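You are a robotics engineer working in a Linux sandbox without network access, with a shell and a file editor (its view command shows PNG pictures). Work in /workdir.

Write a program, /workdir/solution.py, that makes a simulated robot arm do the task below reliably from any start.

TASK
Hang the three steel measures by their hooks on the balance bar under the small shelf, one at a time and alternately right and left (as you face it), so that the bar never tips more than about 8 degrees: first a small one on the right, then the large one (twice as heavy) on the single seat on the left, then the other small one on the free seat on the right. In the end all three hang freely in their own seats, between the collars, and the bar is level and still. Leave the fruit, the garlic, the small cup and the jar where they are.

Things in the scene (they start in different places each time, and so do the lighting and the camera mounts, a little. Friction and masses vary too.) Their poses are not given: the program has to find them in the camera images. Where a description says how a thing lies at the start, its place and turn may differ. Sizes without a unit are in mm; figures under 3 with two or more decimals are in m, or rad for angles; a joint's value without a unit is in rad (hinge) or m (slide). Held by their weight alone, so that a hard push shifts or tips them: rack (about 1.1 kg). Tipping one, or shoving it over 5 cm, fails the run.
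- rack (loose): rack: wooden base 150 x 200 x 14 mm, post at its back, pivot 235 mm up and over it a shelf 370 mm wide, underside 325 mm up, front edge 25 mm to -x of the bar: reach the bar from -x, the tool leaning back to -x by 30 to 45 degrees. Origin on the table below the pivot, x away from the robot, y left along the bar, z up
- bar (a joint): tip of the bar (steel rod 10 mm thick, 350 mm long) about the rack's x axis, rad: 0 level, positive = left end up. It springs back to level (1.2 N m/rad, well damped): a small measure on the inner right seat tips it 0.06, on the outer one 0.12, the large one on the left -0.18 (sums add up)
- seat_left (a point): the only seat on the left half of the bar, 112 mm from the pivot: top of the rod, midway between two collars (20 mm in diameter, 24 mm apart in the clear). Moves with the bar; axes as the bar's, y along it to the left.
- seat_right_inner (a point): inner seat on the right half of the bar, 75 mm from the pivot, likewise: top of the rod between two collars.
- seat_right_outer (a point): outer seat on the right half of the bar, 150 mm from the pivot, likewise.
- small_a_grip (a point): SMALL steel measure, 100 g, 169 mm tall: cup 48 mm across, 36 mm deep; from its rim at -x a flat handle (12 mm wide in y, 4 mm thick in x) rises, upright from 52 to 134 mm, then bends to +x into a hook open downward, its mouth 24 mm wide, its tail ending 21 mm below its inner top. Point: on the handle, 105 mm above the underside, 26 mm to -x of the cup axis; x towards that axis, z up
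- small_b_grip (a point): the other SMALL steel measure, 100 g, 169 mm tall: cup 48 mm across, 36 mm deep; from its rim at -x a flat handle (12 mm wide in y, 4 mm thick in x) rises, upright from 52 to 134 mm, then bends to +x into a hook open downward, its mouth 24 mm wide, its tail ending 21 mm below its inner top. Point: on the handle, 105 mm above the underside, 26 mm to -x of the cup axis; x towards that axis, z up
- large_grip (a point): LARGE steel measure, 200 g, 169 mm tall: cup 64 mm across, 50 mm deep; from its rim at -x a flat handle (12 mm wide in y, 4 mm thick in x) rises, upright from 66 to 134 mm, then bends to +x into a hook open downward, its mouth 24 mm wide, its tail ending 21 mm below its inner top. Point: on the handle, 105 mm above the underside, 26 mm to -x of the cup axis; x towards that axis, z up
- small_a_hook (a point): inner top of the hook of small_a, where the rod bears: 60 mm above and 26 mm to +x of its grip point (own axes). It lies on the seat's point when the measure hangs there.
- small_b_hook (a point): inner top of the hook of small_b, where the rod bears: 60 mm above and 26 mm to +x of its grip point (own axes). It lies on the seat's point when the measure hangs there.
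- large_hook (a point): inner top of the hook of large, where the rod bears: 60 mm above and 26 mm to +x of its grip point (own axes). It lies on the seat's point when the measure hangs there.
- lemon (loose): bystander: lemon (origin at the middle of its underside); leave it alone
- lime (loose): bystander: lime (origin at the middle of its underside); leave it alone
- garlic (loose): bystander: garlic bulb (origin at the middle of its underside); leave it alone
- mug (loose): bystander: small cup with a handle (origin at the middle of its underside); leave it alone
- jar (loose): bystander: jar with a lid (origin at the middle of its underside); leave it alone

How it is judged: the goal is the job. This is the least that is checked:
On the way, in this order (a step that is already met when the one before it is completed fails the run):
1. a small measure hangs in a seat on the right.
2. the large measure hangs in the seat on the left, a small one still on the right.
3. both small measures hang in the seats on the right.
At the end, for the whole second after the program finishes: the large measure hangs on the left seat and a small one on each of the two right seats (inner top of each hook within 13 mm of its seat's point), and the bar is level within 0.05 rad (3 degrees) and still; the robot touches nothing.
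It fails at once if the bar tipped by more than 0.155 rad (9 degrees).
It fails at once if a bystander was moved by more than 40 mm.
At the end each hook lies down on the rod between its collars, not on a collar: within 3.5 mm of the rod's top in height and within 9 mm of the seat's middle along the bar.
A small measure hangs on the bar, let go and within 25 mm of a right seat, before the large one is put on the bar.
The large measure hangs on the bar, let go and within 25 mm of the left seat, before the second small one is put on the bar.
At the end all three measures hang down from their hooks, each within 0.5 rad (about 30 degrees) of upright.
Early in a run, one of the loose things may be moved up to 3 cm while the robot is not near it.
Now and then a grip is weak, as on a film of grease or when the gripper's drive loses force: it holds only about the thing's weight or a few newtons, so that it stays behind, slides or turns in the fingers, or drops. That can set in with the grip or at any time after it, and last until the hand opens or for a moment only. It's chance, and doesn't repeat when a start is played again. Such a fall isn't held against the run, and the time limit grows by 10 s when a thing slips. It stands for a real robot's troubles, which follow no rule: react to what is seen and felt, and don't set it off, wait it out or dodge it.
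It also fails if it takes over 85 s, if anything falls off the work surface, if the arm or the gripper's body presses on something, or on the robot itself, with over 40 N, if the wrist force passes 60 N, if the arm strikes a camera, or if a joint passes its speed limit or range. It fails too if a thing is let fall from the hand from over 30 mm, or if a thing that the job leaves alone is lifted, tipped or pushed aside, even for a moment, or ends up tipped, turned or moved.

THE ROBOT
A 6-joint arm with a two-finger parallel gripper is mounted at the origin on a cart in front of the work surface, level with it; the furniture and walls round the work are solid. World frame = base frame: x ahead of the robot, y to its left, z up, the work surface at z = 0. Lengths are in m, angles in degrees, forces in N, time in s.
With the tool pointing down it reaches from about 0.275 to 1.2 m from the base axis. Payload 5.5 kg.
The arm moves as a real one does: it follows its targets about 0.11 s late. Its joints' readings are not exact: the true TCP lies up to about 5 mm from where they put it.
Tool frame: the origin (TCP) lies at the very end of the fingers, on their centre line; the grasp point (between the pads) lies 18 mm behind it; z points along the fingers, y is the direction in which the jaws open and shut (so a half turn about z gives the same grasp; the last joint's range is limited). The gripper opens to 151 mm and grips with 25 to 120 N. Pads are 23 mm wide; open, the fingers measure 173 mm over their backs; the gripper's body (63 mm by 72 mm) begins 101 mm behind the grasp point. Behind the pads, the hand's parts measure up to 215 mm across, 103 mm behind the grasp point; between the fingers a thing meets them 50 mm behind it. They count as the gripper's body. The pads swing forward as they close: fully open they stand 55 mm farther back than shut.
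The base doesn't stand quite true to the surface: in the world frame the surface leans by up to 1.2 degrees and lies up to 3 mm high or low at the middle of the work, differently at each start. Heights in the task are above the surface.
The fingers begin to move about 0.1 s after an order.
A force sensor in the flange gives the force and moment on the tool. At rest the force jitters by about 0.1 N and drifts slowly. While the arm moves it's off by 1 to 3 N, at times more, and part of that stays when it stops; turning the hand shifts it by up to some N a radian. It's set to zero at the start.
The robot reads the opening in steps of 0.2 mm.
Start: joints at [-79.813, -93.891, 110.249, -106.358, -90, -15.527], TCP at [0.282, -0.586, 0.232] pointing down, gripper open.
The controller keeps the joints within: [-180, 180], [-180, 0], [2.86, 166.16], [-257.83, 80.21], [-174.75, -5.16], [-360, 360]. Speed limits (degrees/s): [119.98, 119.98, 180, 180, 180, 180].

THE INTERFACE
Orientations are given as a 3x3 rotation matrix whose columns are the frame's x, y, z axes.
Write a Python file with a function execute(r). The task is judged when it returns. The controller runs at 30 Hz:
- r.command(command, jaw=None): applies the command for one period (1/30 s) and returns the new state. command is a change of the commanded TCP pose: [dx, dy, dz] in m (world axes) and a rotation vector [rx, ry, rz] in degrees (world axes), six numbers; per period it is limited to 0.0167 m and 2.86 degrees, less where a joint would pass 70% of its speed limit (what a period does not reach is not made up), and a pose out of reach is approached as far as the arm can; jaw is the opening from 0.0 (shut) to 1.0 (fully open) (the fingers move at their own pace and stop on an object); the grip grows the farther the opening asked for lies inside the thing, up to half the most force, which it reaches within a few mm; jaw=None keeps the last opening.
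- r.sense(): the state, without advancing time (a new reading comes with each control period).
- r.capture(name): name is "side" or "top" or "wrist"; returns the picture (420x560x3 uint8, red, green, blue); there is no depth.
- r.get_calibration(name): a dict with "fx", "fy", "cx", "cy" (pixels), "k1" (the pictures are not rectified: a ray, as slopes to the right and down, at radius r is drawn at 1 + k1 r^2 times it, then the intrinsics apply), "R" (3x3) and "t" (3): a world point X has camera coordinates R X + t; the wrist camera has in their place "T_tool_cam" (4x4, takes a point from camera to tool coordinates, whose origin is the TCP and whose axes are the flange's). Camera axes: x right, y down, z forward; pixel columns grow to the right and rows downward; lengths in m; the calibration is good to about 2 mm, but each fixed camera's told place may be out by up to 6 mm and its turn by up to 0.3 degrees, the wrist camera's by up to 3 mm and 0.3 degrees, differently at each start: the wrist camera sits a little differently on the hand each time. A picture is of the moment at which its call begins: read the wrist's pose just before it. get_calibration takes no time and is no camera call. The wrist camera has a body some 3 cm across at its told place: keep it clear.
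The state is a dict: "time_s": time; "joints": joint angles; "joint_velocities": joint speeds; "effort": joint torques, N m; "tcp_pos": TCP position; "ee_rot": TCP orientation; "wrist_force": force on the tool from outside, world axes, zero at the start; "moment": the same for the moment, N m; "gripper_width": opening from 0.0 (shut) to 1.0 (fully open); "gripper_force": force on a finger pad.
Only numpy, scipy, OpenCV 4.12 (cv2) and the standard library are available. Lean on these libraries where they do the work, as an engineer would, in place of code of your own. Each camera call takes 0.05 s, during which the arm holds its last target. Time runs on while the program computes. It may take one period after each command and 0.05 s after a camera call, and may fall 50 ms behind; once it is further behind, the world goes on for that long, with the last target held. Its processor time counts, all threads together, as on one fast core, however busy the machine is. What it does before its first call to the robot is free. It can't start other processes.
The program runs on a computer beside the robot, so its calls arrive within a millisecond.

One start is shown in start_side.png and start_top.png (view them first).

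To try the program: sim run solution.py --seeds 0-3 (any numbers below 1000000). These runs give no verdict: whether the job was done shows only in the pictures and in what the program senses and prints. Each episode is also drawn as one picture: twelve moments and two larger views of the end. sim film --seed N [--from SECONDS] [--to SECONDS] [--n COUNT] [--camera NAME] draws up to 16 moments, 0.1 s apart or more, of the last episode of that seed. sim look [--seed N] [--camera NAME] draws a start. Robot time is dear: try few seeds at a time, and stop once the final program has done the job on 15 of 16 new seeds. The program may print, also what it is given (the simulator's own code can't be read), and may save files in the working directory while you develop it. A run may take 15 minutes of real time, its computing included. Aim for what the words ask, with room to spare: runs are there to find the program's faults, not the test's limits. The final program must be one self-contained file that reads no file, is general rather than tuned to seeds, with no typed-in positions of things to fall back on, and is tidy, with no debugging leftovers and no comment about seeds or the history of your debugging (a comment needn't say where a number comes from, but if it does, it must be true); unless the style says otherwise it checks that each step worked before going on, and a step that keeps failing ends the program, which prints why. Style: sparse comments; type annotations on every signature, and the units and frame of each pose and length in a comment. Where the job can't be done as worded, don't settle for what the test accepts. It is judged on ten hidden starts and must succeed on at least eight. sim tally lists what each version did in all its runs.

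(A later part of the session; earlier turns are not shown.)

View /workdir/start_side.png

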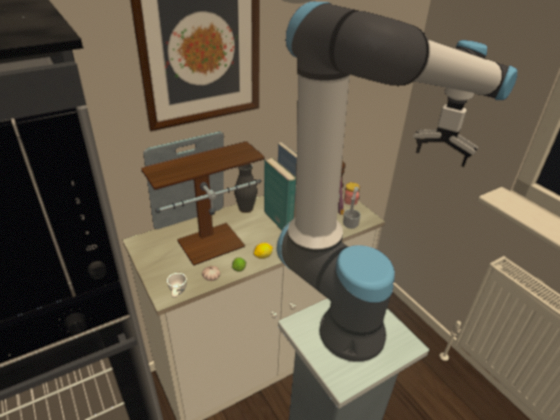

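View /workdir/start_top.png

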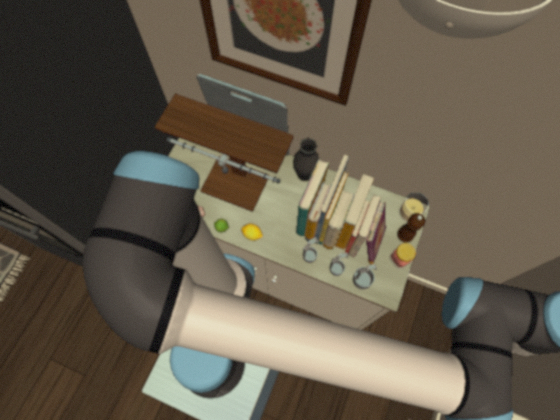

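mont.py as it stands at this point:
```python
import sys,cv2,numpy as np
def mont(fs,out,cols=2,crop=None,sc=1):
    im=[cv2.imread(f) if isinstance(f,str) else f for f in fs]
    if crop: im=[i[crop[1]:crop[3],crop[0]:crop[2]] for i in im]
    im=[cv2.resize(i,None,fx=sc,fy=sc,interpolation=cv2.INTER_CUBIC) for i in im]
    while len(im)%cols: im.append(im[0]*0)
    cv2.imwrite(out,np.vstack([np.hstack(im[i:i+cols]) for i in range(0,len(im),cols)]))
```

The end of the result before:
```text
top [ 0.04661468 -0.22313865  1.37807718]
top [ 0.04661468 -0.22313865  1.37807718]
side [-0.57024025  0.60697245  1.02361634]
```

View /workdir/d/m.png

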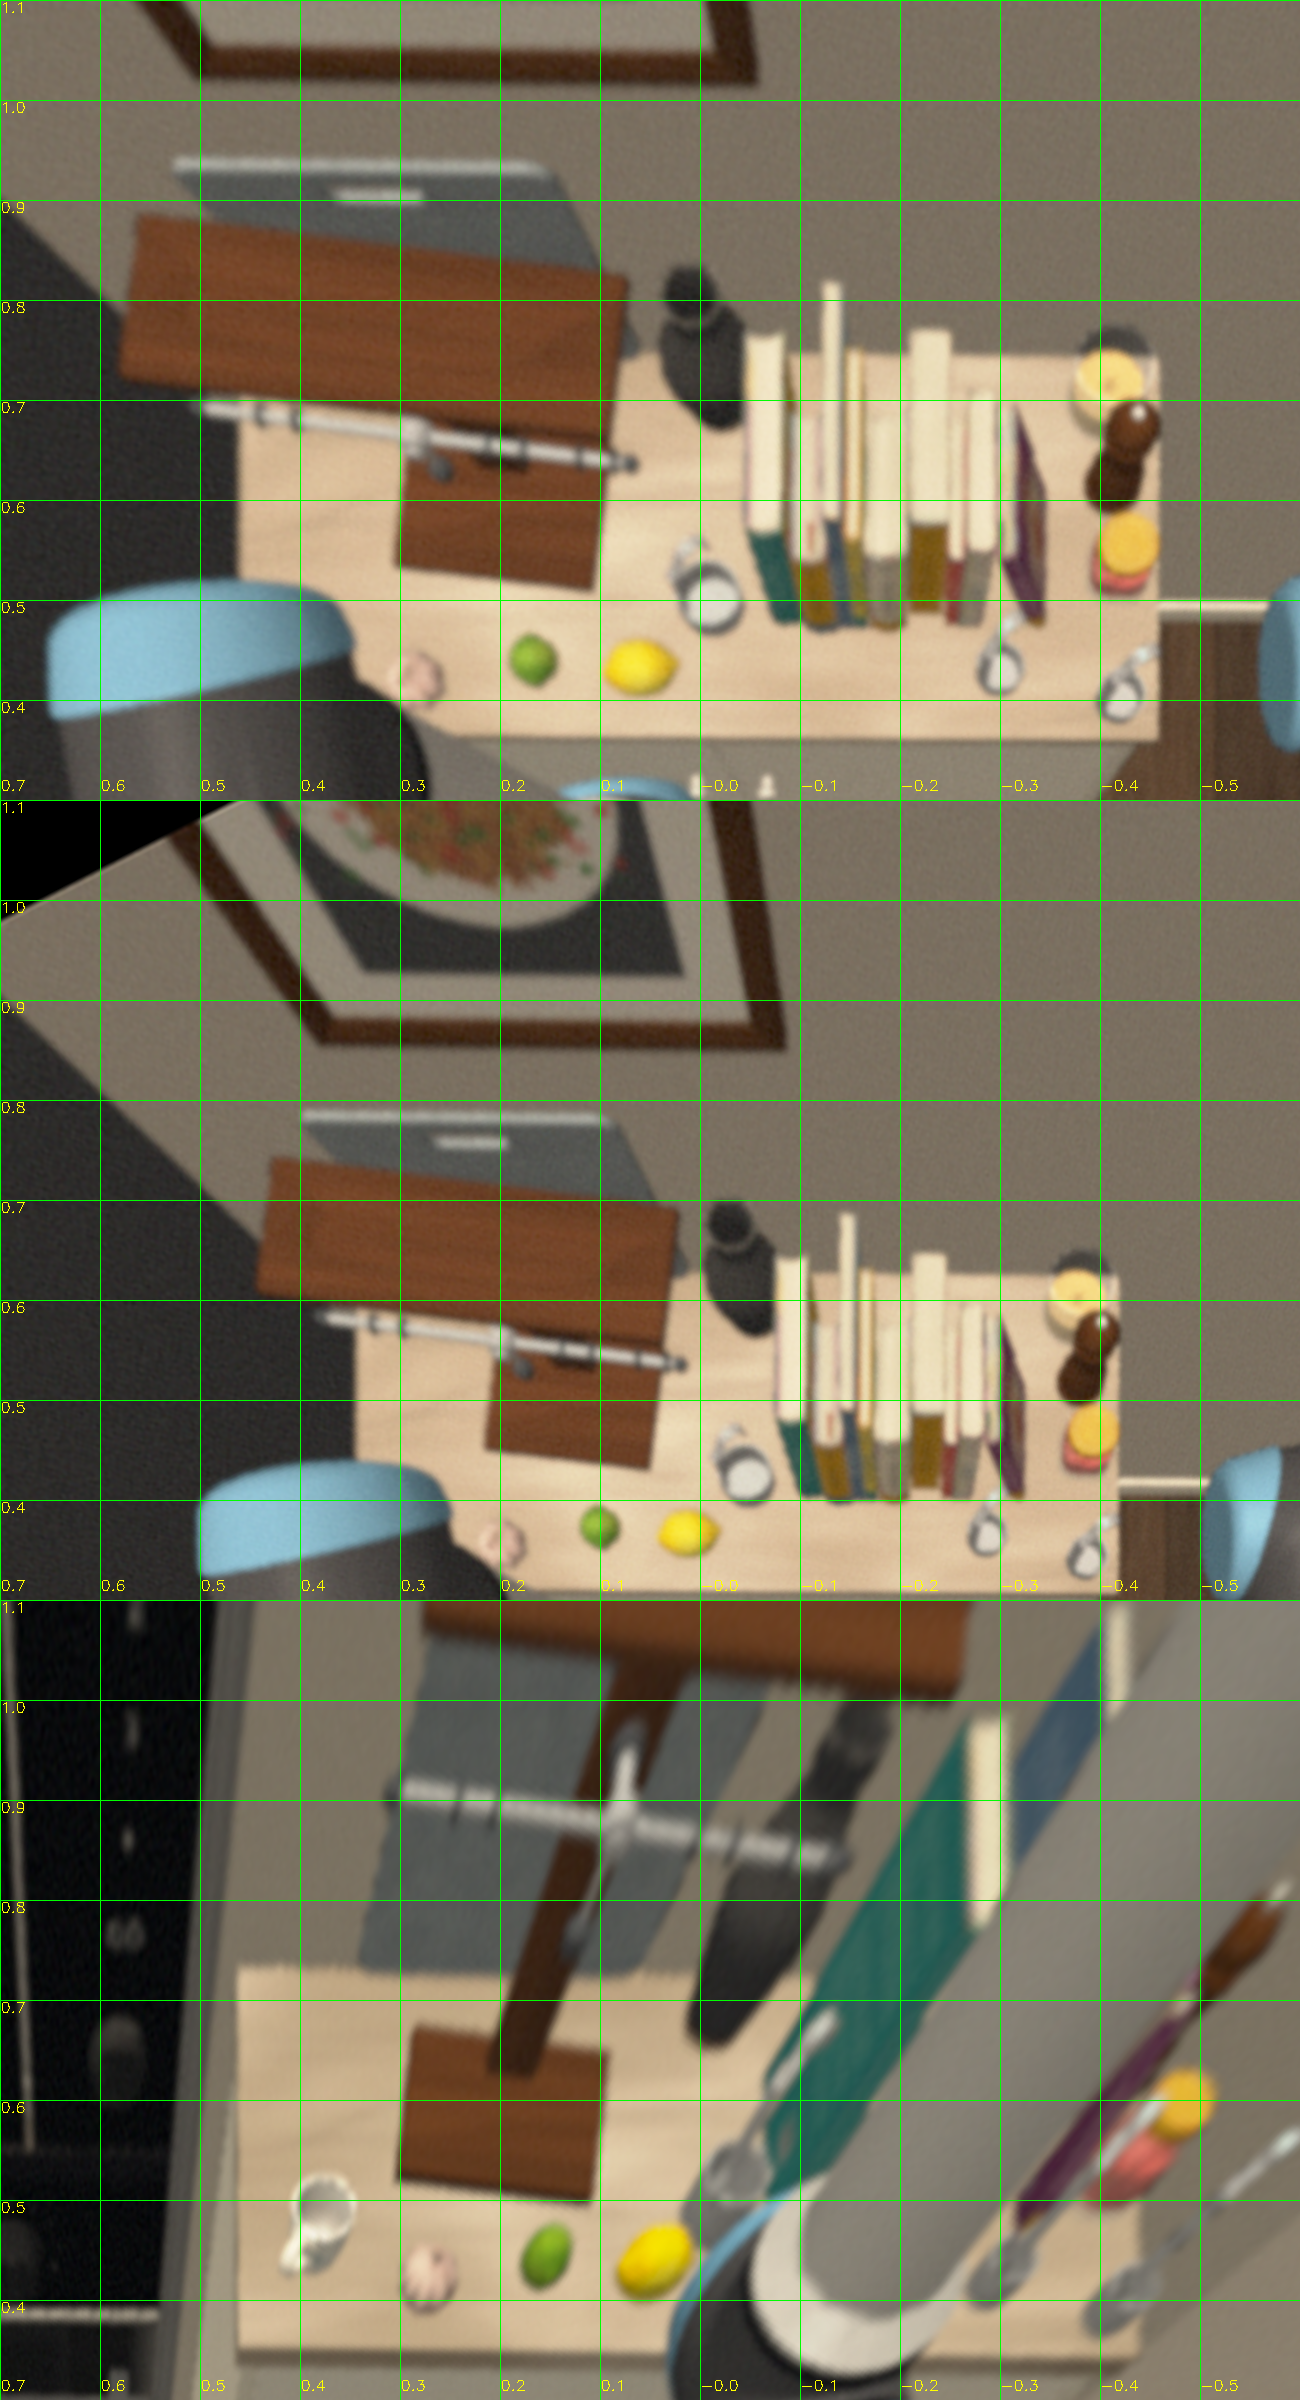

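```bash
cd /workdir; cat > kin.py <<'E'
import numpy as np
from scipy.spatial.transform import Rotation as Rot
D=[.1807,0,0,.17415,.11985,.11655+.2825];A=[0,-.6127,-.57155,0,0,0];AL=np.radians([90,0,0,90,-90,0])
def frames(q):
    T=np.diag([-1.,-1,1,1]);out=[]
    for t,d,a,al in zip(q,D,A,AL):
        c,s,ca,sa=np.cos(t),np.sin(t),np.cos(al),np.sin(al)
        T=T@np.array([[c,-s*ca,s*sa,a*c],[s,c*ca,-c*sa,a*s],[0,sa,ca,d],[0,0,0,1]]);out.append(T)
    return out
def ik(p,R,q):
    q=q.copy()
    for i in range(200):
        F=frames(q);T=F[-1]
        e=np.r_[p-T[:3,3],Rot.from_matrix(R@T[:3,:3].T).as_rotvec()]
        if abs(e).max()<1e-6: return q
        ax=[np.eye(4)]+F[:-1]
        J=np.array([np.r_[np.cross(f[:3,2],T[:3,3]-f[:3,3]),f[:3,2]] for f in ax]).T
        d=np.linalg.solve(J.T@J+1e-5*np.eye(6),J.T@e); q+=d*min(1,.15/abs(d).max())
    return q*np.nan
def tool(yaw,lean):
    return Rot.from_euler('ZY',[yaw,-lean],degrees=True).as_matrix()@np.diag([1.,-1,-1])
q0=np.radians([-79.813, -93.891, 110.249, -106.358, -90, -15.527])
if __name__=='__main__':
    np.set_printoptions(precision=3,suppress=True,linewidth=200)
    print(frames(q0)[-1])
    import pickle
    c=pickle.load(open('d/cal0.pk','rb'))
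    def ray(n,u,v):
        k=c[n];d=np.array([(u-k['cx'])/k['fx'],(v-k['cy'])/k['fy']]);d=d/(1+k['k1']*d@d)
        return -k['R'].T@k['t'],k['R'].T@np.r_[d,1]
    for n,uvs in (('top',[(0,203),(90,255),(102,0),(165,150)]),('side',[(160,400),(80,70),(60,5)])):
        for uv in uvs:
            o,d=ray(n,*uv); print(n,uv,[ (o+d*(y-o[1])/d[1]) for y in (.5,.53,.56)])
    for p,yaw in [((.39,-.42),-45),((.39,-.42),0),((.40,-.3),0),((.40,-.3),-30),((.40,-.17),0),((.40,-.17),-30),((.40,-.17),20),((.47,0),0),((.47,0),30),((.47,0),-30),((.54,.05),-8),((.54,.05),8),((.54,.32),0),((.50,.05),0)]:
      for lean in (30,38):
        q=ik(np.r_[p,.092 if p[0]<.49 else .165],tool(yaw,lean),q0);F=frames(q)
        print(p,yaw,lean,np.degrees(q).round(),'elbow',F[1][:3,3]+.176*F[0][:3,2],'w',F[4][:3,3])
E
python3 kin.py
```

```text
[[-0.901 -0.434  0.     0.282]
 [-0.434  0.901 -0.    -0.586]
 [-0.    -0.    -1.     0.232]
 [ 0.     0.     0.     1.   ]]
top (0, 203) [array([0.094, 0.5  , 0.493]), array([0.096, 0.53 , 0.456]), array([0.098, 0.56 , 0.419])]
top (90, 255) [array([0.108, 0.5  , 0.035]), array([ 0.111,  0.53 , -0.021]), array([ 0.113,  0.56 , -0.077])]
top (102, 0) [array([0.572, 0.5  , 0.648]), array([0.594, 0.53 , 0.617]), array([0.616, 0.56 , 0.587])]
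top (165, 150) [array([0.542, 0.5  , 0.028]), array([ 0.563,  0.53 , -0.028]), array([ 0.583,  0.56 , -0.084])]
side (160, 400) [array([ 0.589,  0.5  , -0.757]), array([ 0.264,  0.53 , -0.258]), array([-0.061,  0.56 ,  0.242])]
side (80, 70) [array([0.198, 0.5  , 0.8  ]), array([-0.017,  0.53 ,  0.863]), array([-0.233,  0.56 ,  0.926])]
side (60, 5) [array([0.223, 0.5  , 0.897]), array([0.   , 0.53 , 0.932]), array([-0.222,  0.56 ,  0.968])]
(0.39, -0.42) -45 30 [ -76. -110.  151. -157.  -75. -118.] elbow [0.12  0.247 0.756] w [ 0.249 -0.279  0.438]
(0.39, -0.42) -45 38 [ -81. -111.  157. -168.  -69. -120.] elbow [0.138 0.248 0.752] w [ 0.216 -0.246  0.406]
(0.39, -0.42) 0 30 [ -88. -104.  141. -128.  -60. -177.] elbow [0.17  0.16  0.774] w [ 0.19  -0.42   0.438]
(0.39, -0.42) 0 38 [ -94. -105.  144. -126.  -52. -185.] elbow [0.187 0.142 0.774] w [ 0.144 -0.42   0.406]
(0.4, -0.3) 0 30 [ -85. -119.  149. -123.  -60. -174.] elbow [0.15  0.314 0.715] w [ 0.2   -0.3    0.438]
(0.4, -0.3) 0 38 [ -94. -122.  152. -117.  -52. -185.] elbow [0.197 0.312 0.7  ] w [ 0.154 -0.3    0.406]
(0.4, -0.3) -30 30 [ -76. -126.  156. -141.  -69. -132.] elbow [0.087 0.391 0.676] w [ 0.227 -0.2    0.438]
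(0.4, -0.3) -30 38 [ -86. -134.  161. -141.  -59. -139.] elbow [0.145 0.44  0.618] w [ 0.187 -0.177  0.406]
(0.4, -0.17) 0 30 [ -82. -141.  155. -109.  -60. -171.] elbow [0.106 0.498 0.565] w [ 0.2   -0.17   0.438]
(0.4, -0.17) 0 38 [ -97. -152.  157.  -90.  -52. -189.] elbow [0.241 0.513 0.473] w [ 0.154 -0.17   0.406]
(0.4, -0.17) -30 30 [ -64. -144.  160. -131.  -74. -121.] elbow [-0.057  0.524  0.539] w [ 0.227 -0.07   0.438]
(0.4, -0.17) -30 38 [ -79. -166.  164. -115.  -63. -132.] elbow [0.055 0.617 0.33 ] w [ 0.187 -0.047  0.406]
(0.4, -0.17) 20 30 [ -81. -129.  150. -105.  -61. -193.] elbow [0.116 0.407 0.658] w [ 0.213 -0.238  0.438]
(0.4, -0.17) 20 38 [ -91. -130.  152.  -96.  -55. -206.] elbow [0.184 0.393 0.647] w [ 0.169 -0.254  0.406]
(0.47, 0) 0 30 [ -40. -134.  158. -138.  -71. -126.] elbow [-0.211  0.408  0.623] w [0.27  0.    0.438]
(0.47, 0) 0 38 [ -51. -147.  163. -132.  -61. -134.] elbow [-0.188  0.511  0.512] w [0.224 0.    0.406]
(0.47, 0) 30 30 [ -52. -128.  152. -118.  -60.  189.] elbow [-0.094  0.409  0.66 ] w [ 0.297 -0.1    0.438]
(0.47, 0) 30 38 [ -63. -134.  156. -109.  -52.  176.] elbow [-0.035  0.459  0.621] w [ 0.257 -0.123  0.406]
(0.47, 0) -30 30 [ -15. -121.  156. -154.  -97.  -77.] elbow [-0.254  0.251  0.709] w [0.297 0.1   0.438]
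(0.47, 0) -30 38 [ -12. -119.  161. -169. -101.  -76.] elbow [-0.251  0.234  0.718] w [0.257 0.123 0.406]
(0.54, 0.05) -8 30 [ -17. -120.  147. -147.  -86.  -98.] elbow [-0.244  0.258  0.71 ] w [0.342 0.078 0.511]
(0.54, 0.05) -8 38 [ -19. -123.  153. -158.  -84.  -98.] elbow [-0.261  0.273  0.694] w [0.297 0.084 0.479]
(0.54, 0.05) 8 30 [ -27. -123.  147. -140.  -73. -121.] elbow [-0.218  0.307  0.695] w [0.342 0.022 0.511]
(0.54, 0.05) 8 38 [ -33. -128.  153. -146.  -66. -124.] elbow [-0.224  0.354  0.662] w [0.297 0.016 0.479]
(0.54, 0.32) 0 30 [  21. -104.  138. -153. -100.  -71.] elbow [-0.198  0.112  0.776] w [0.34  0.32  0.511]
(0.54, 0.32) 0 38 [  24. -103.  143. -166. -104.  -71.] elbow [-0.196  0.106  0.778] w [0.294 0.32  0.479]
(0.5, 0.05) 0 30 [ -25. -130.  150. -137.  -78. -112.] elbow [-0.28   0.328  0.65 ] w [0.3   0.05  0.511]
(0.5, 0.05) 0 38 [ -31. -137.  156. -143.  -71. -115.] elbow [-0.293  0.382  0.598] w [0.254 0.05  0.479]
```

```bash
cd /workdir; cat > arm.py <<'E'
import numpy as np, cv2, pickle
from scipy.spatial.transform import Rotation as Rot
DH_D=(.1807,0,0,.17415,.11985,.39905);DH_A=(0,-.6127,-.57155,0,0,0);DH_AL=np.radians([90,0,0,90,-90,0])
BASE=np.diag([-1.,-1,1,1])
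def link(i,q):
    t=q-(np.pi/2 if i==5 else 0)
    c,s,ca,sa=np.cos(t),np.sin(t),np.cos(DH_AL[i]),np.sin(DH_AL[i])
    return np.array([[c,-s*ca,s*sa,DH_A[i]*c],[s,c*ca,-c*sa,DH_A[i]*s],[0,sa,ca,DH_D[i]],[0,0,0,1]])
def frames(q):
    out=[BASE]
    for i in range(6): out.append(out[-1]@link(i,q[i]))
    return out[1:]
def fk(q): return frames(q)[-1]
def ik(T):
    w=T[:3,3]-DH_D[5]*T[:3,2]
    q1=np.arctan2(w[1],w[0])-np.arcsin(DH_D[3]/np.hypot(w[0],w[1]))
    M=np.linalg.inv(BASE@link(0,q1))@T
    q5=-np.arccos(M[2,2])
    q6=(np.arctan2(M[2,1],-M[2,0])+np.pi/2+1.5*np.pi)%(2*np.pi)-1.5*np.pi
    M=M@np.linalg.inv(link(4,q5)@link(5,q6))
    x,y=M[:2,3];a,b=-DH_A[1],-DH_A[2]
    q3=np.arccos((x*x+y*y-a*a-b*b)/(2*a*b))
    q2=np.arctan2(-y,-x)-np.arctan2(b*np.sin(q3),a+b*np.cos(q3))
    q2=(q2+1.5*np.pi)%(2*np.pi)-1.5*np.pi
    q4=(np.arctan2(M[1,0],M[0,0])-q2-q3+1.5*np.pi)%(2*np.pi)-1.5*np.pi
    return np.array([q1,q2,q3,q4,q5,q6])
def pose(p,R):
    T=np.eye(4);T[:3,:3]=R;T[:3,3]=p;return T
def tool(p,yaw,lean):
    return pose(p,Rot.from_euler('ZY',[yaw,-lean],degrees=True).as_matrix()@np.diag([1.,-1,-1]))
class Arm:
    def __init__(s,r):
        s.r=r;s.s=r.sense();s.T=pose(s.s['tcp_pos'],s.s['ee_rot']);s.shots=[]
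    def step(s,T,jaw=None):
        s.s=s.r.command(np.r_[T[:3,3]-s.T[:3,3],Rot.from_matrix(T[:3,:3]@s.T[:3,:3].T).as_rotvec(degrees=True)],jaw);s.T=T
    def wait(s,n,jaw=None):
        for i in range(n): s.step(s.T,jaw)
    def movej(s,T,jaw=None):
        a,b=ik(s.T),ik(T)
        d=max(np.max(abs(b-a)/np.radians([60,60,90,90,90,70])),np.linalg.norm(T[:3,3]-s.T[:3,3])/.35,Rot.from_matrix(T[:3,:3]@s.T[:3,:3].T).magnitude()/1.2)*1.6+.2
        n=int(d*30)
        for i in range(1,n+1): s.step(fk(a+(b-a)*(1-np.cos(np.pi*i/n))/2),jaw)
    def shot(s,name='wrist'):
        st=s.r.sense();im=s.r.capture(name)
        s.shots.append(dict(name=name,im=im,T=pose(st['tcp_pos'],st['ee_rot']),cal=s.r.get_calibration(name),st=st,cmd=s.T))
E
python3 -c "
from arm import *
np.set_printoptions(precision=3,suppress=True,linewidth=200)
q0=np.radians([-79.813, -93.891, 110.249, -106.358, -90, -15.527])
print(fk(q0),np.degrees(ik(fk(q0))))
for a in [((.42,-.36,.34),0,20),((.42,-.2,.34),0,15),((.46,-.05,.34),0,15),((.45,.2,.36),0,40),((.47,.08,.24),0,35),((.47,.3,.24),0,35),((.3,.33,.4),90,45),((.3,.33,.6),120,45)]:
  T=tool(*a);q=ik(T);F=frames(q);print(a,np.degrees(q).round(),abs(fk(q)-T).max()<1e-9,F[1][:3,3]+.176*F[0][:3,2])
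"
```

```text
[[ 0.434 -0.901  0.     0.282]
 [-0.901 -0.434 -0.    -0.586]
 [ 0.    -0.    -1.     0.232]
 [ 0.     0.     0.     1.   ]] [ -79.813  -93.891  110.249 -106.358  -90.     -15.527]
((0.42, -0.36, 0.34), 0, 20) [ -74. -116.  119.  -99.  -71.  -73.] True [0.096 0.304 0.733]
((0.42, -0.2, 0.34), 0, 15) [ -60. -126.  123.  -94.  -77.  -59.] True [-0.027  0.398  0.678]
((0.46, -0.05, 0.34), 0, 15) [ -37. -127.  124.  -99.  -81.  -36.] True [-0.192  0.364  0.667]
((0.45, 0.2, 0.36), 0, 40) [   7. -137.  138. -131.  -95.    6.] True [-0.465  0.119  0.6  ]
((0.47, 0.08, 0.24), 0, 35) [ -25. -142.  148. -128.  -76.  -21.] True [-0.366  0.364  0.555]
((0.47, 0.3, 0.24), 0, 35) [  24. -118.  140. -145. -104.   20.] True [-0.332  0.043  0.723]
((0.3, 0.33, 0.4), 90, 45) [ -26. -134.  123.  -56.  -51. -125.] True [-0.303  0.343  0.624]
((0.3, 0.33, 0.6), 120, 45) [ -12. -111.   91.  -36.  -58. -142.] True [-0.181  0.218  0.752]
```

```bash
cd /workdir; cat > p1b.py <<'E'
def execute(r):
    a=Arm(r); a.shot('top'); a.shot('side')
    def go(*x,jaw=None):
        a.movej(tool(*x),jaw);a.wait(8);a.shot();print(x,round(a.s['time_s'],1),np.round(a.s['tcp_pos']-a.T[:3,3],4),np.round(a.s['wrist_force'],2))
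    go((.42,-.46,.36),0,15,jaw=.25)
    go((.42,-.36,.34),0,20)
    a.shot('top');a.shot('side')
    go((.42,-.2,.34),0,15)
    go((.46,-.05,.34),0,15)
    go((.45,.2,.36),0,40)
    go((.47,.1,.24),0,33,jaw=0)
    go((.47,.3,.24),0,35)
    go((.4,.3,.45),0,20)
    go((.3,.3,.5),100,60)
    go((.2,.3,.6),110,70)
    pickle.dump(a.shots,open('d/p1.pk','wb'))
E
cat arm.py p1b.py > p1.py; sim run p1.py --seeds 0; python3 -c "
import pickle;from mont import *
s=pickle.load(open('d/p1.pk','rb'));w=[x['im'][:,:,::-1] for x in s if x['name']=='wrist']
mont(w[:4],'d/m.png',2,None,1.7);mont(w[4:],'d/m2.png',2,None,1.5)"
```

View /workdir/d/m.png

View /workdir/d/m2.png

```text
seed 0: ran (18.63 s)
  peaks (forces smoothed over 0.04 s; joint_speed as a share of its limit): {'wrist_N': 1.98, 'joint_speed': 0.42}
  printed:
    ((0.42, -0.46, 0.36), 0, 15) 2.1 [ 0. -0.  0.] [-8.32 -3.45 -2.45]
    ((0.42, -0.36, 0.34), 0, 20) 3.0 [-0.  0.  0.] [-8.13 -3.74 -2.35]
    ((0.42, -0.2, 0.34), 0, 15) 4.3 [0. 0. 0.] [-8.32 -3.55 -2.04]
    ((0.46, -0.05, 0.34), 0, 15) 5.5 [0. 0. 0.] [-8.39 -3.81 -1.66]
    ((0.45, 0.2, 0.36), 0, 40) 7.2 [-0.  0. -0.] [-6.59 -3.3  -4.44]
    ((0.47, 0.1, 0.24), 0, 33) 8.4 [ 0.     -0.0001 -0.    ] [-7.43 -3.19 -3.24]
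    ((0.47, 0.3, 0.24), 0, 35) 10.1 [-0.  0. -0.] [-7.27 -3.87 -3.86]
    ((0.4, 0.3, 0.45), 0, 20) 11.6 [0.0001 0.     0.0001] [-8.19 -3.3  -2.72]
    ((0.3, 0.3, 0.5), 100, 60) 16.1 [ 0. -0. -0.] [ -6.77 -12.09  -6.05]
    ((0.2, 0.3, 0.6), 110, 70) 17.3 [ 0.0001 -0.     -0.    ] [ -6.06 -11.87  -6.51]
seed 0 drawn, picture: /workdir/pics/film_2_0.png
1 run
```

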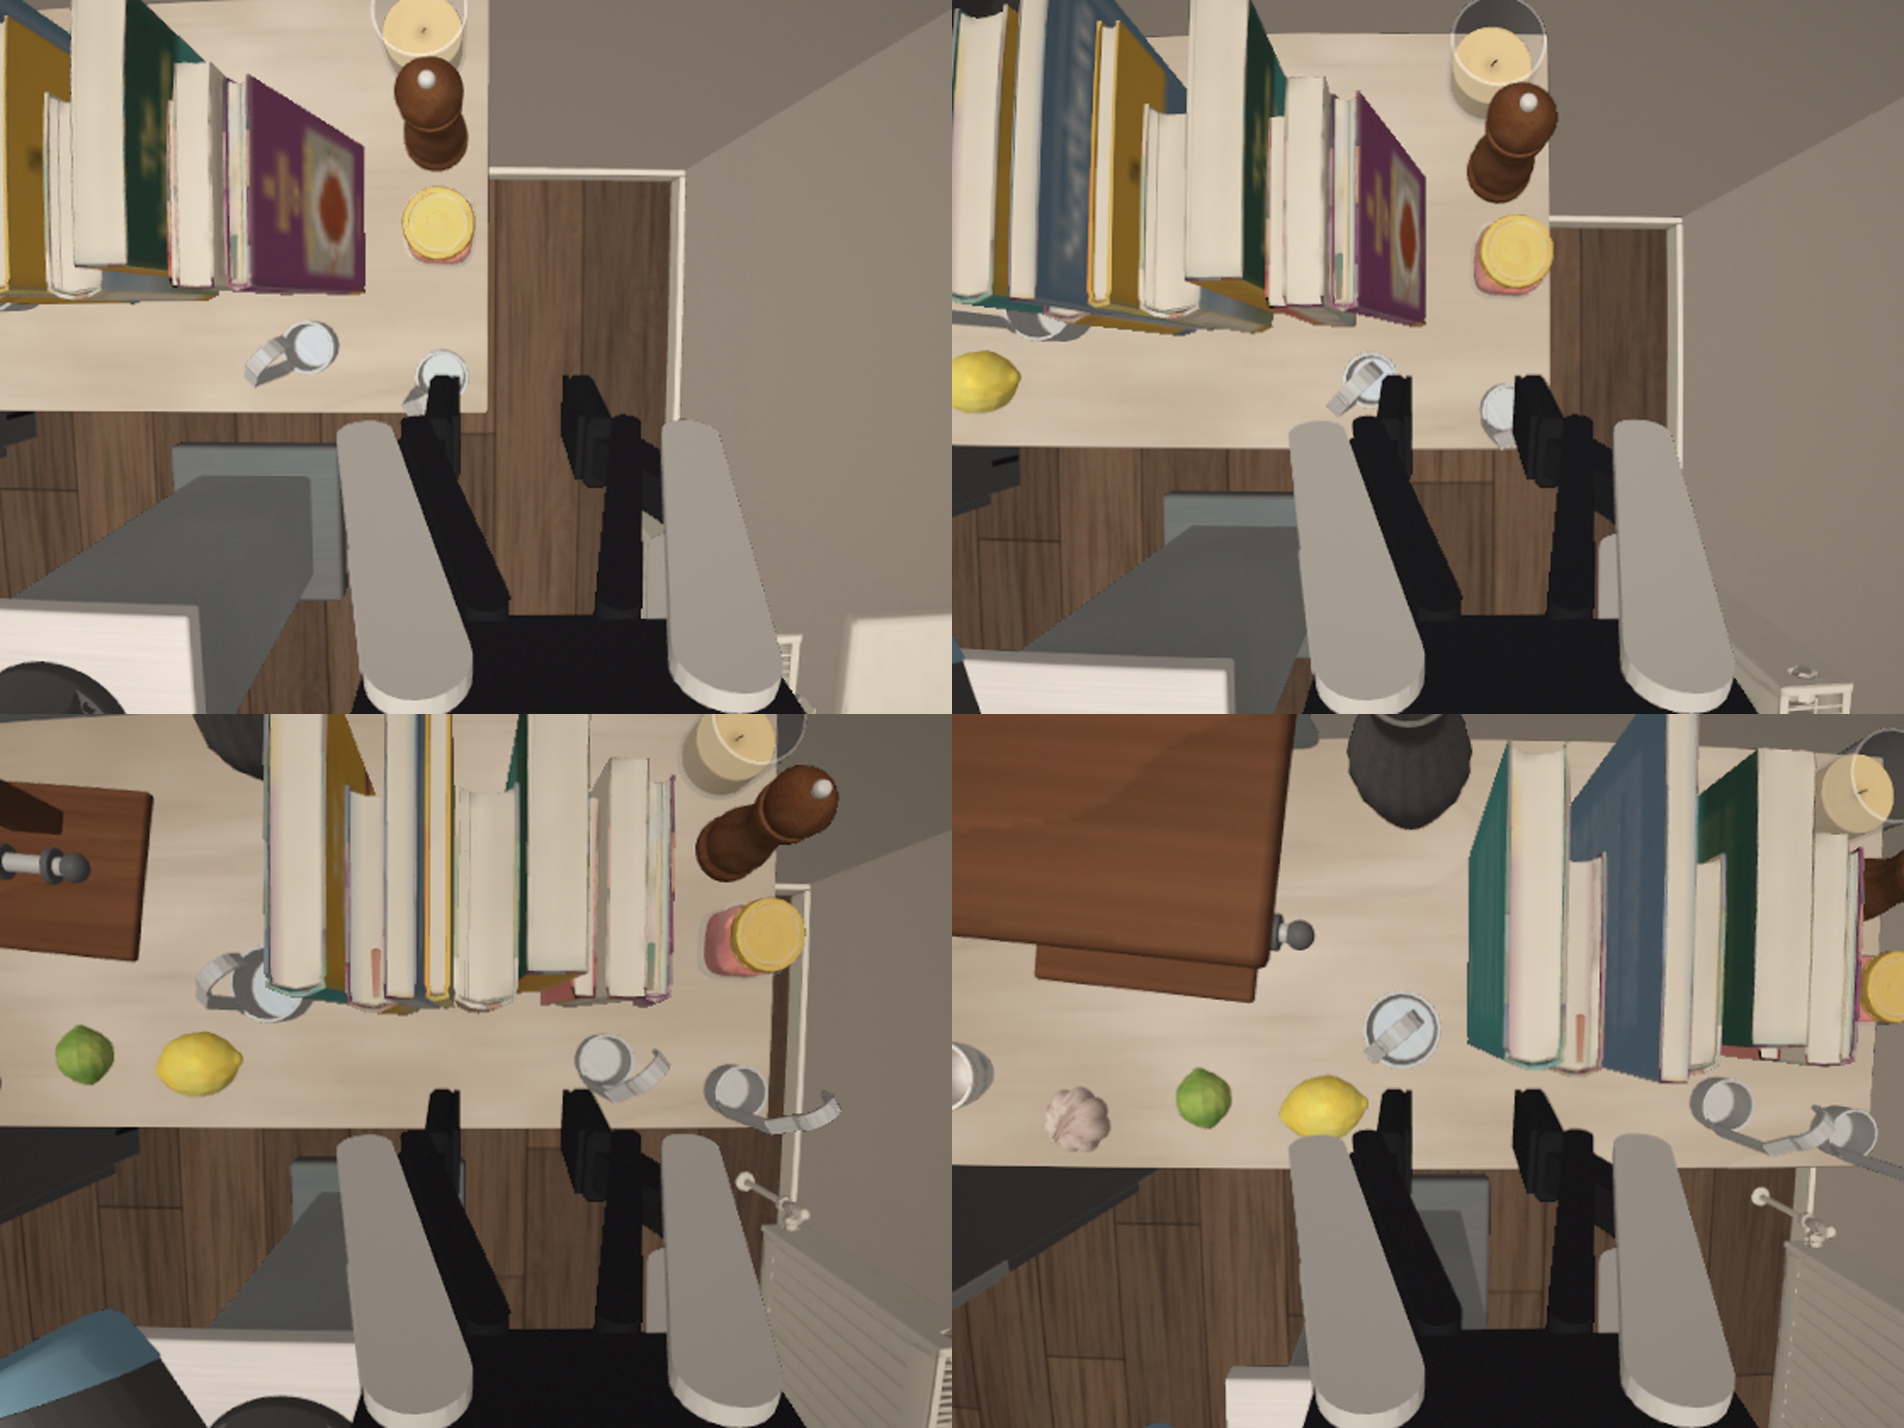

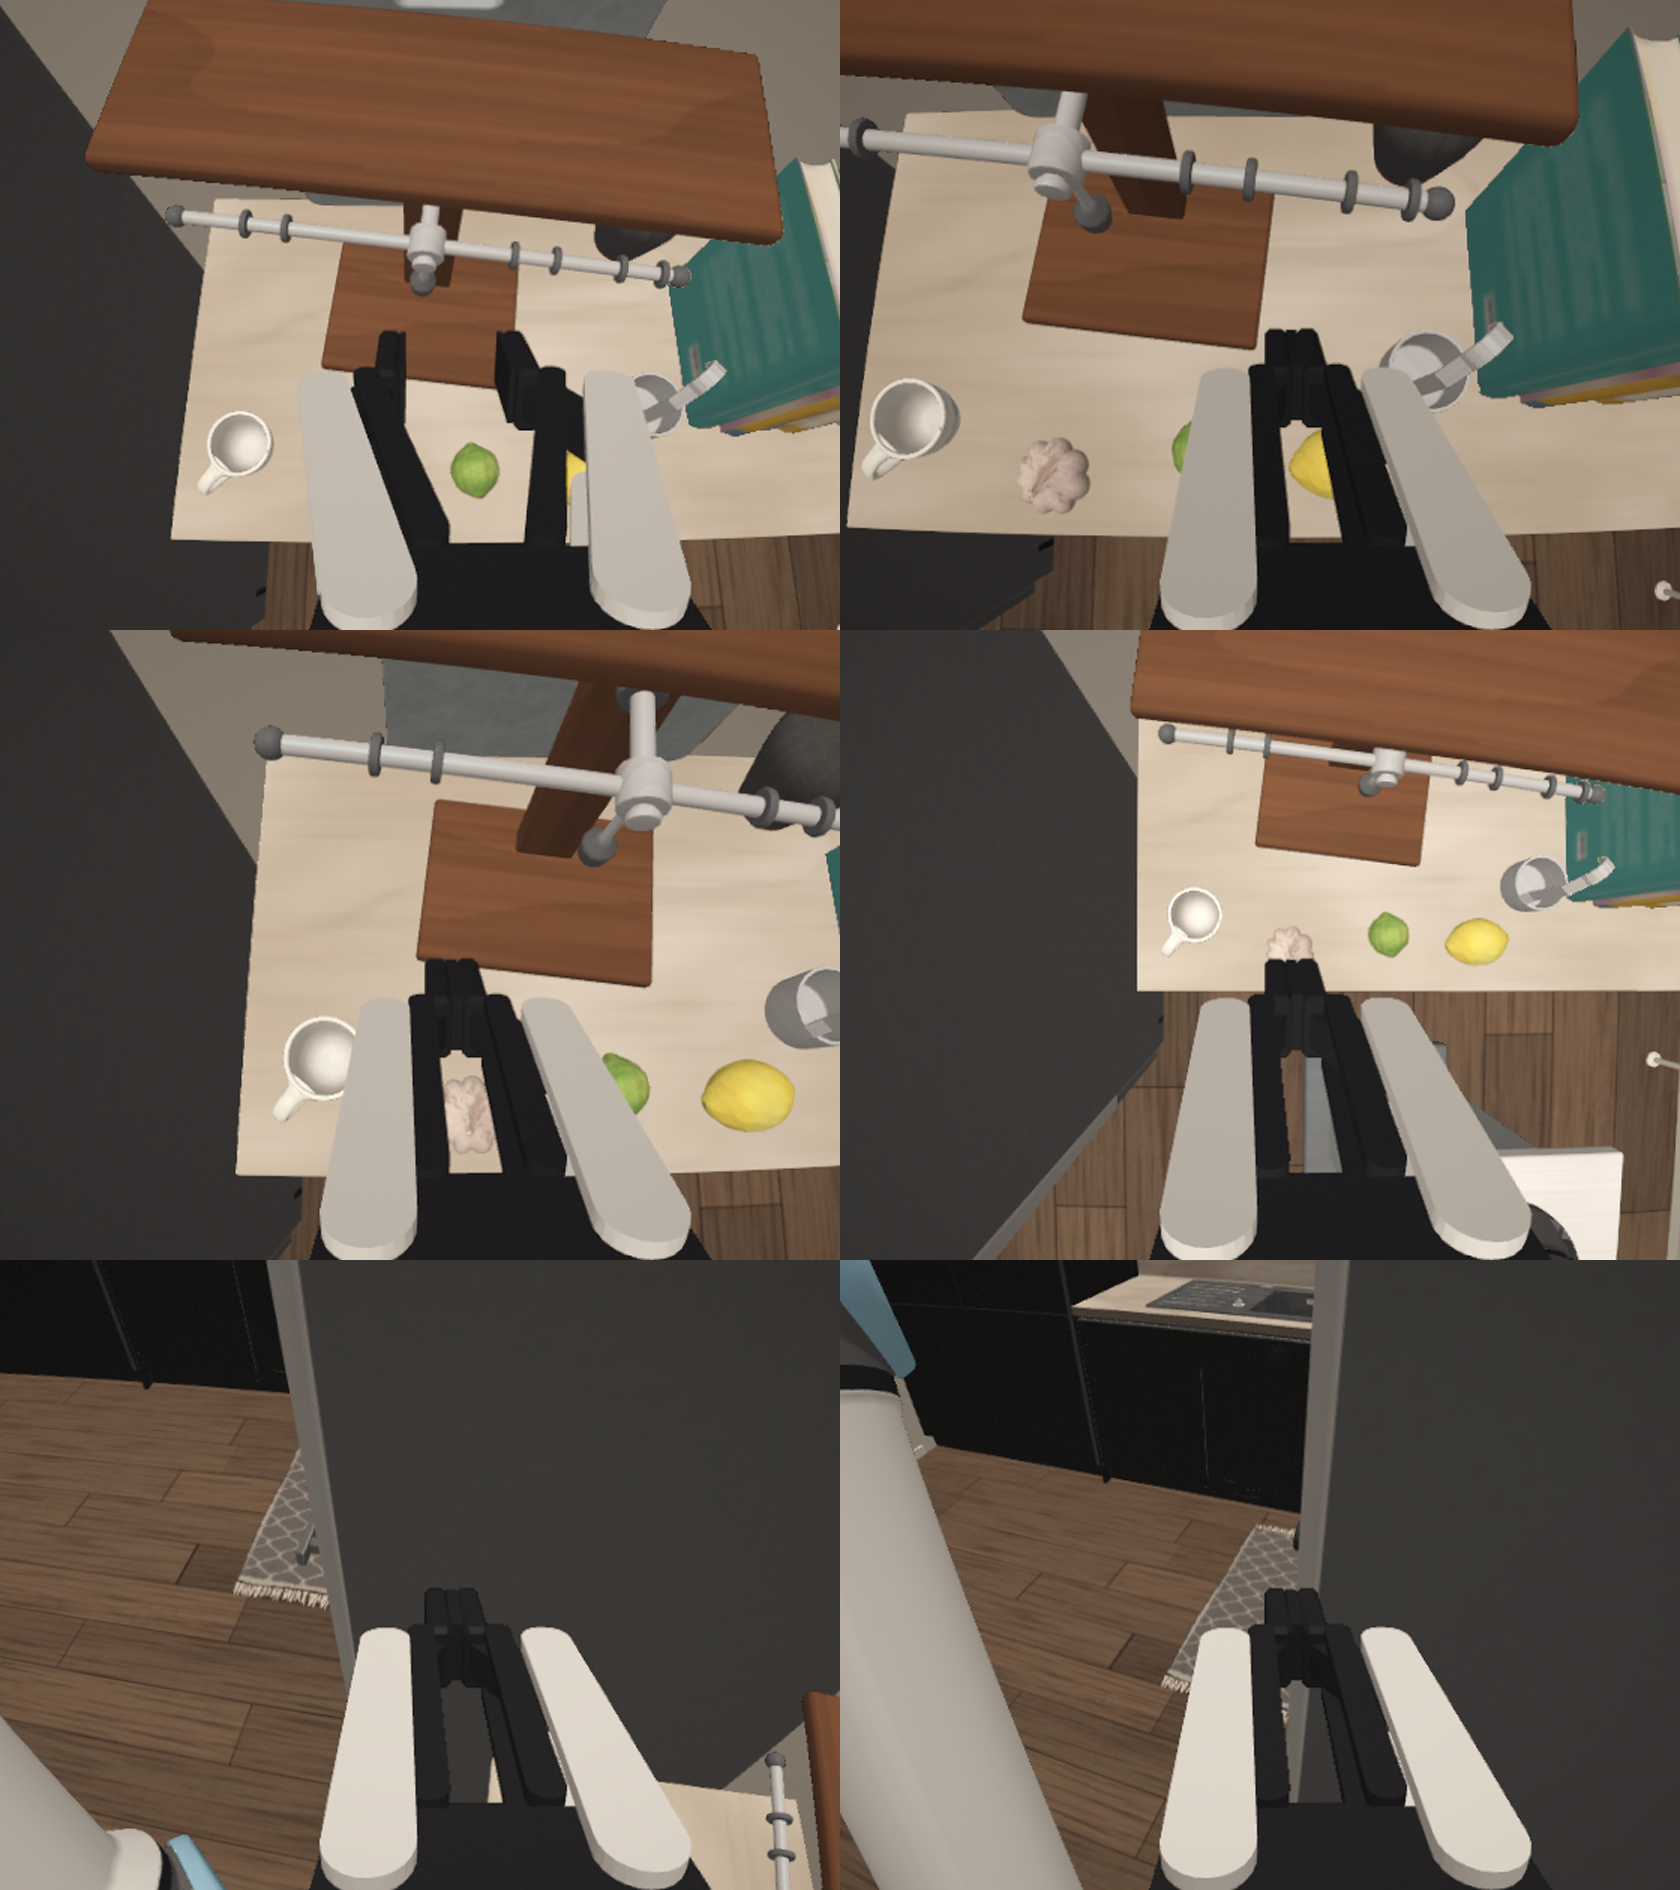

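```bash
cd /workdir; cat > t1.py <<'E'
import pickle,numpy as np;from mont import *
np.set_printoptions(precision=3,suppress=True,linewidth=200)
s=pickle.load(open('d/p1.pk','rb'));W=[x for x in s if x['name']=='wrist'];w=[x['im'][:,:,::-1] for x in W]
def cr(i,u,v):return w[i][v-45:v+45,u-45:u+45]
mont([cr(0,172,205),cr(1,245,225),cr(2,365,208),cr(2,455,230),cr(3,262,188),cr(3,470,235),cr(5,400,245),cr(7,478,170),cr(4,450,260)],'d/m.png',3,None,6)
def ray(i,u,v):
    k=W[i]['cal'];T=W[i]['T']@k['T_tool_cam'];d=np.array([(u-k['cx'])/k['fx'],(v-k['cy'])/k['fy']]);e=d
    for _ in range(5): e=d/(1+k['k1']*e@e)
    d=T[:3,:3]@np.r_[e,1];return T[:3,3],d/np.linalg.norm(d)
def tri(rs,n=3):
    A=0;b=0
    for o,d in rs:
        o=o[:n];d=d[:n]/np.linalg.norm(d[:n]);M=np.eye(n)-np.outer(d,d);A=A+M;b=b+M@o
    return np.linalg.solve(A,b)
print('oven door front',tri([ray(8,290/1.5,(1400-1260)/1.5),ray(9,(1308-840)/1.5,(1400-1260)/1.5)],2))
print('oven door back',tri([ray(8,318/1.5,(1400-1260)/1.5),ray(9,(1335-840)/1.5,(1400-1260)/1.5)],2))
print('oven/wall',tri([ray(4,100/1.5,130/1.5),ray(6,180/1.5,(745-630)/1.5),ray(7,(1090-840)/1.5,(705-630)/1.5)],2))
def m(i,u,v):return ray(i,(u%952)/1.7,(v%714)/1.7)
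print('green top front',tri([m(0,127,267),m(1,1245,280),m(2,587,972)]))
print('purple top front',tri([m(0,250,290),m(1,1357,315)]))
print('teal top front-left',tri([m(2,268,988),m(3,1507,1058)]))
print('blue top front',tri([m(2,420,995),m(3,1688,1078)]))
print('mill top',tri([m(0,426,78),m(1,1528,102),m(2,821,789)]))
print('jar top',tri([m(0,438,222),m(1,1516,250),m(2,768,935)]))
print('wall corner',tri([m(0,800,97),m(1,1800,150)],2))
def m(i,u,v):return ray(i,(u%840)/1.5,(v%630)/1.5)
print('ball L',tri([m(4,175,215),m(6,268,742),m(7,1167,733)]),'ball R',tri([m(4,680,276),m(5,1437,202),m(7,1596,793)]))
print('bob',tri([m(4,423,281),m(5,1093,216),m(6,597,847)]))
print('collars',[tri([m(4,*a),m(5,*b)]) for a,b in (((514,255),(1187,171)),((556,260),(1250,178)),((622,268),(1351,190)),((665,273),(1414,198)))])
print('shelf',tri([m(4,783,236),m(5,1578,122)]))
E
python3 t1.py
```

View /workdir/d/m.png

```text
oven door front [0.145 0.527]
oven door back [0.162 0.544]
oven/wall [0.792 0.57 ]
green top front [ 0.477 -0.248  0.235]
purple top front [ 0.462 -0.306  0.192]
teal top front-left [ 0.472 -0.08   0.243]
blue top front [ 0.465 -0.162  0.279]
mill top [ 0.606 -0.417  0.16 ]
jar top [ 0.52  -0.421  0.078]
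wall corner [ 0.747 -0.911]
ball L [0.584 0.385 0.244] ball R [0.543 0.027 0.231]
bob [0.561 0.208 0.176]
collars [array([0.553, 0.146, 0.241]), array([0.55 , 0.117, 0.24 ]), array([0.546, 0.07 , 0.237]), array([0.54 , 0.042, 0.242])]
shelf [0.514 0.026 0.345]
```

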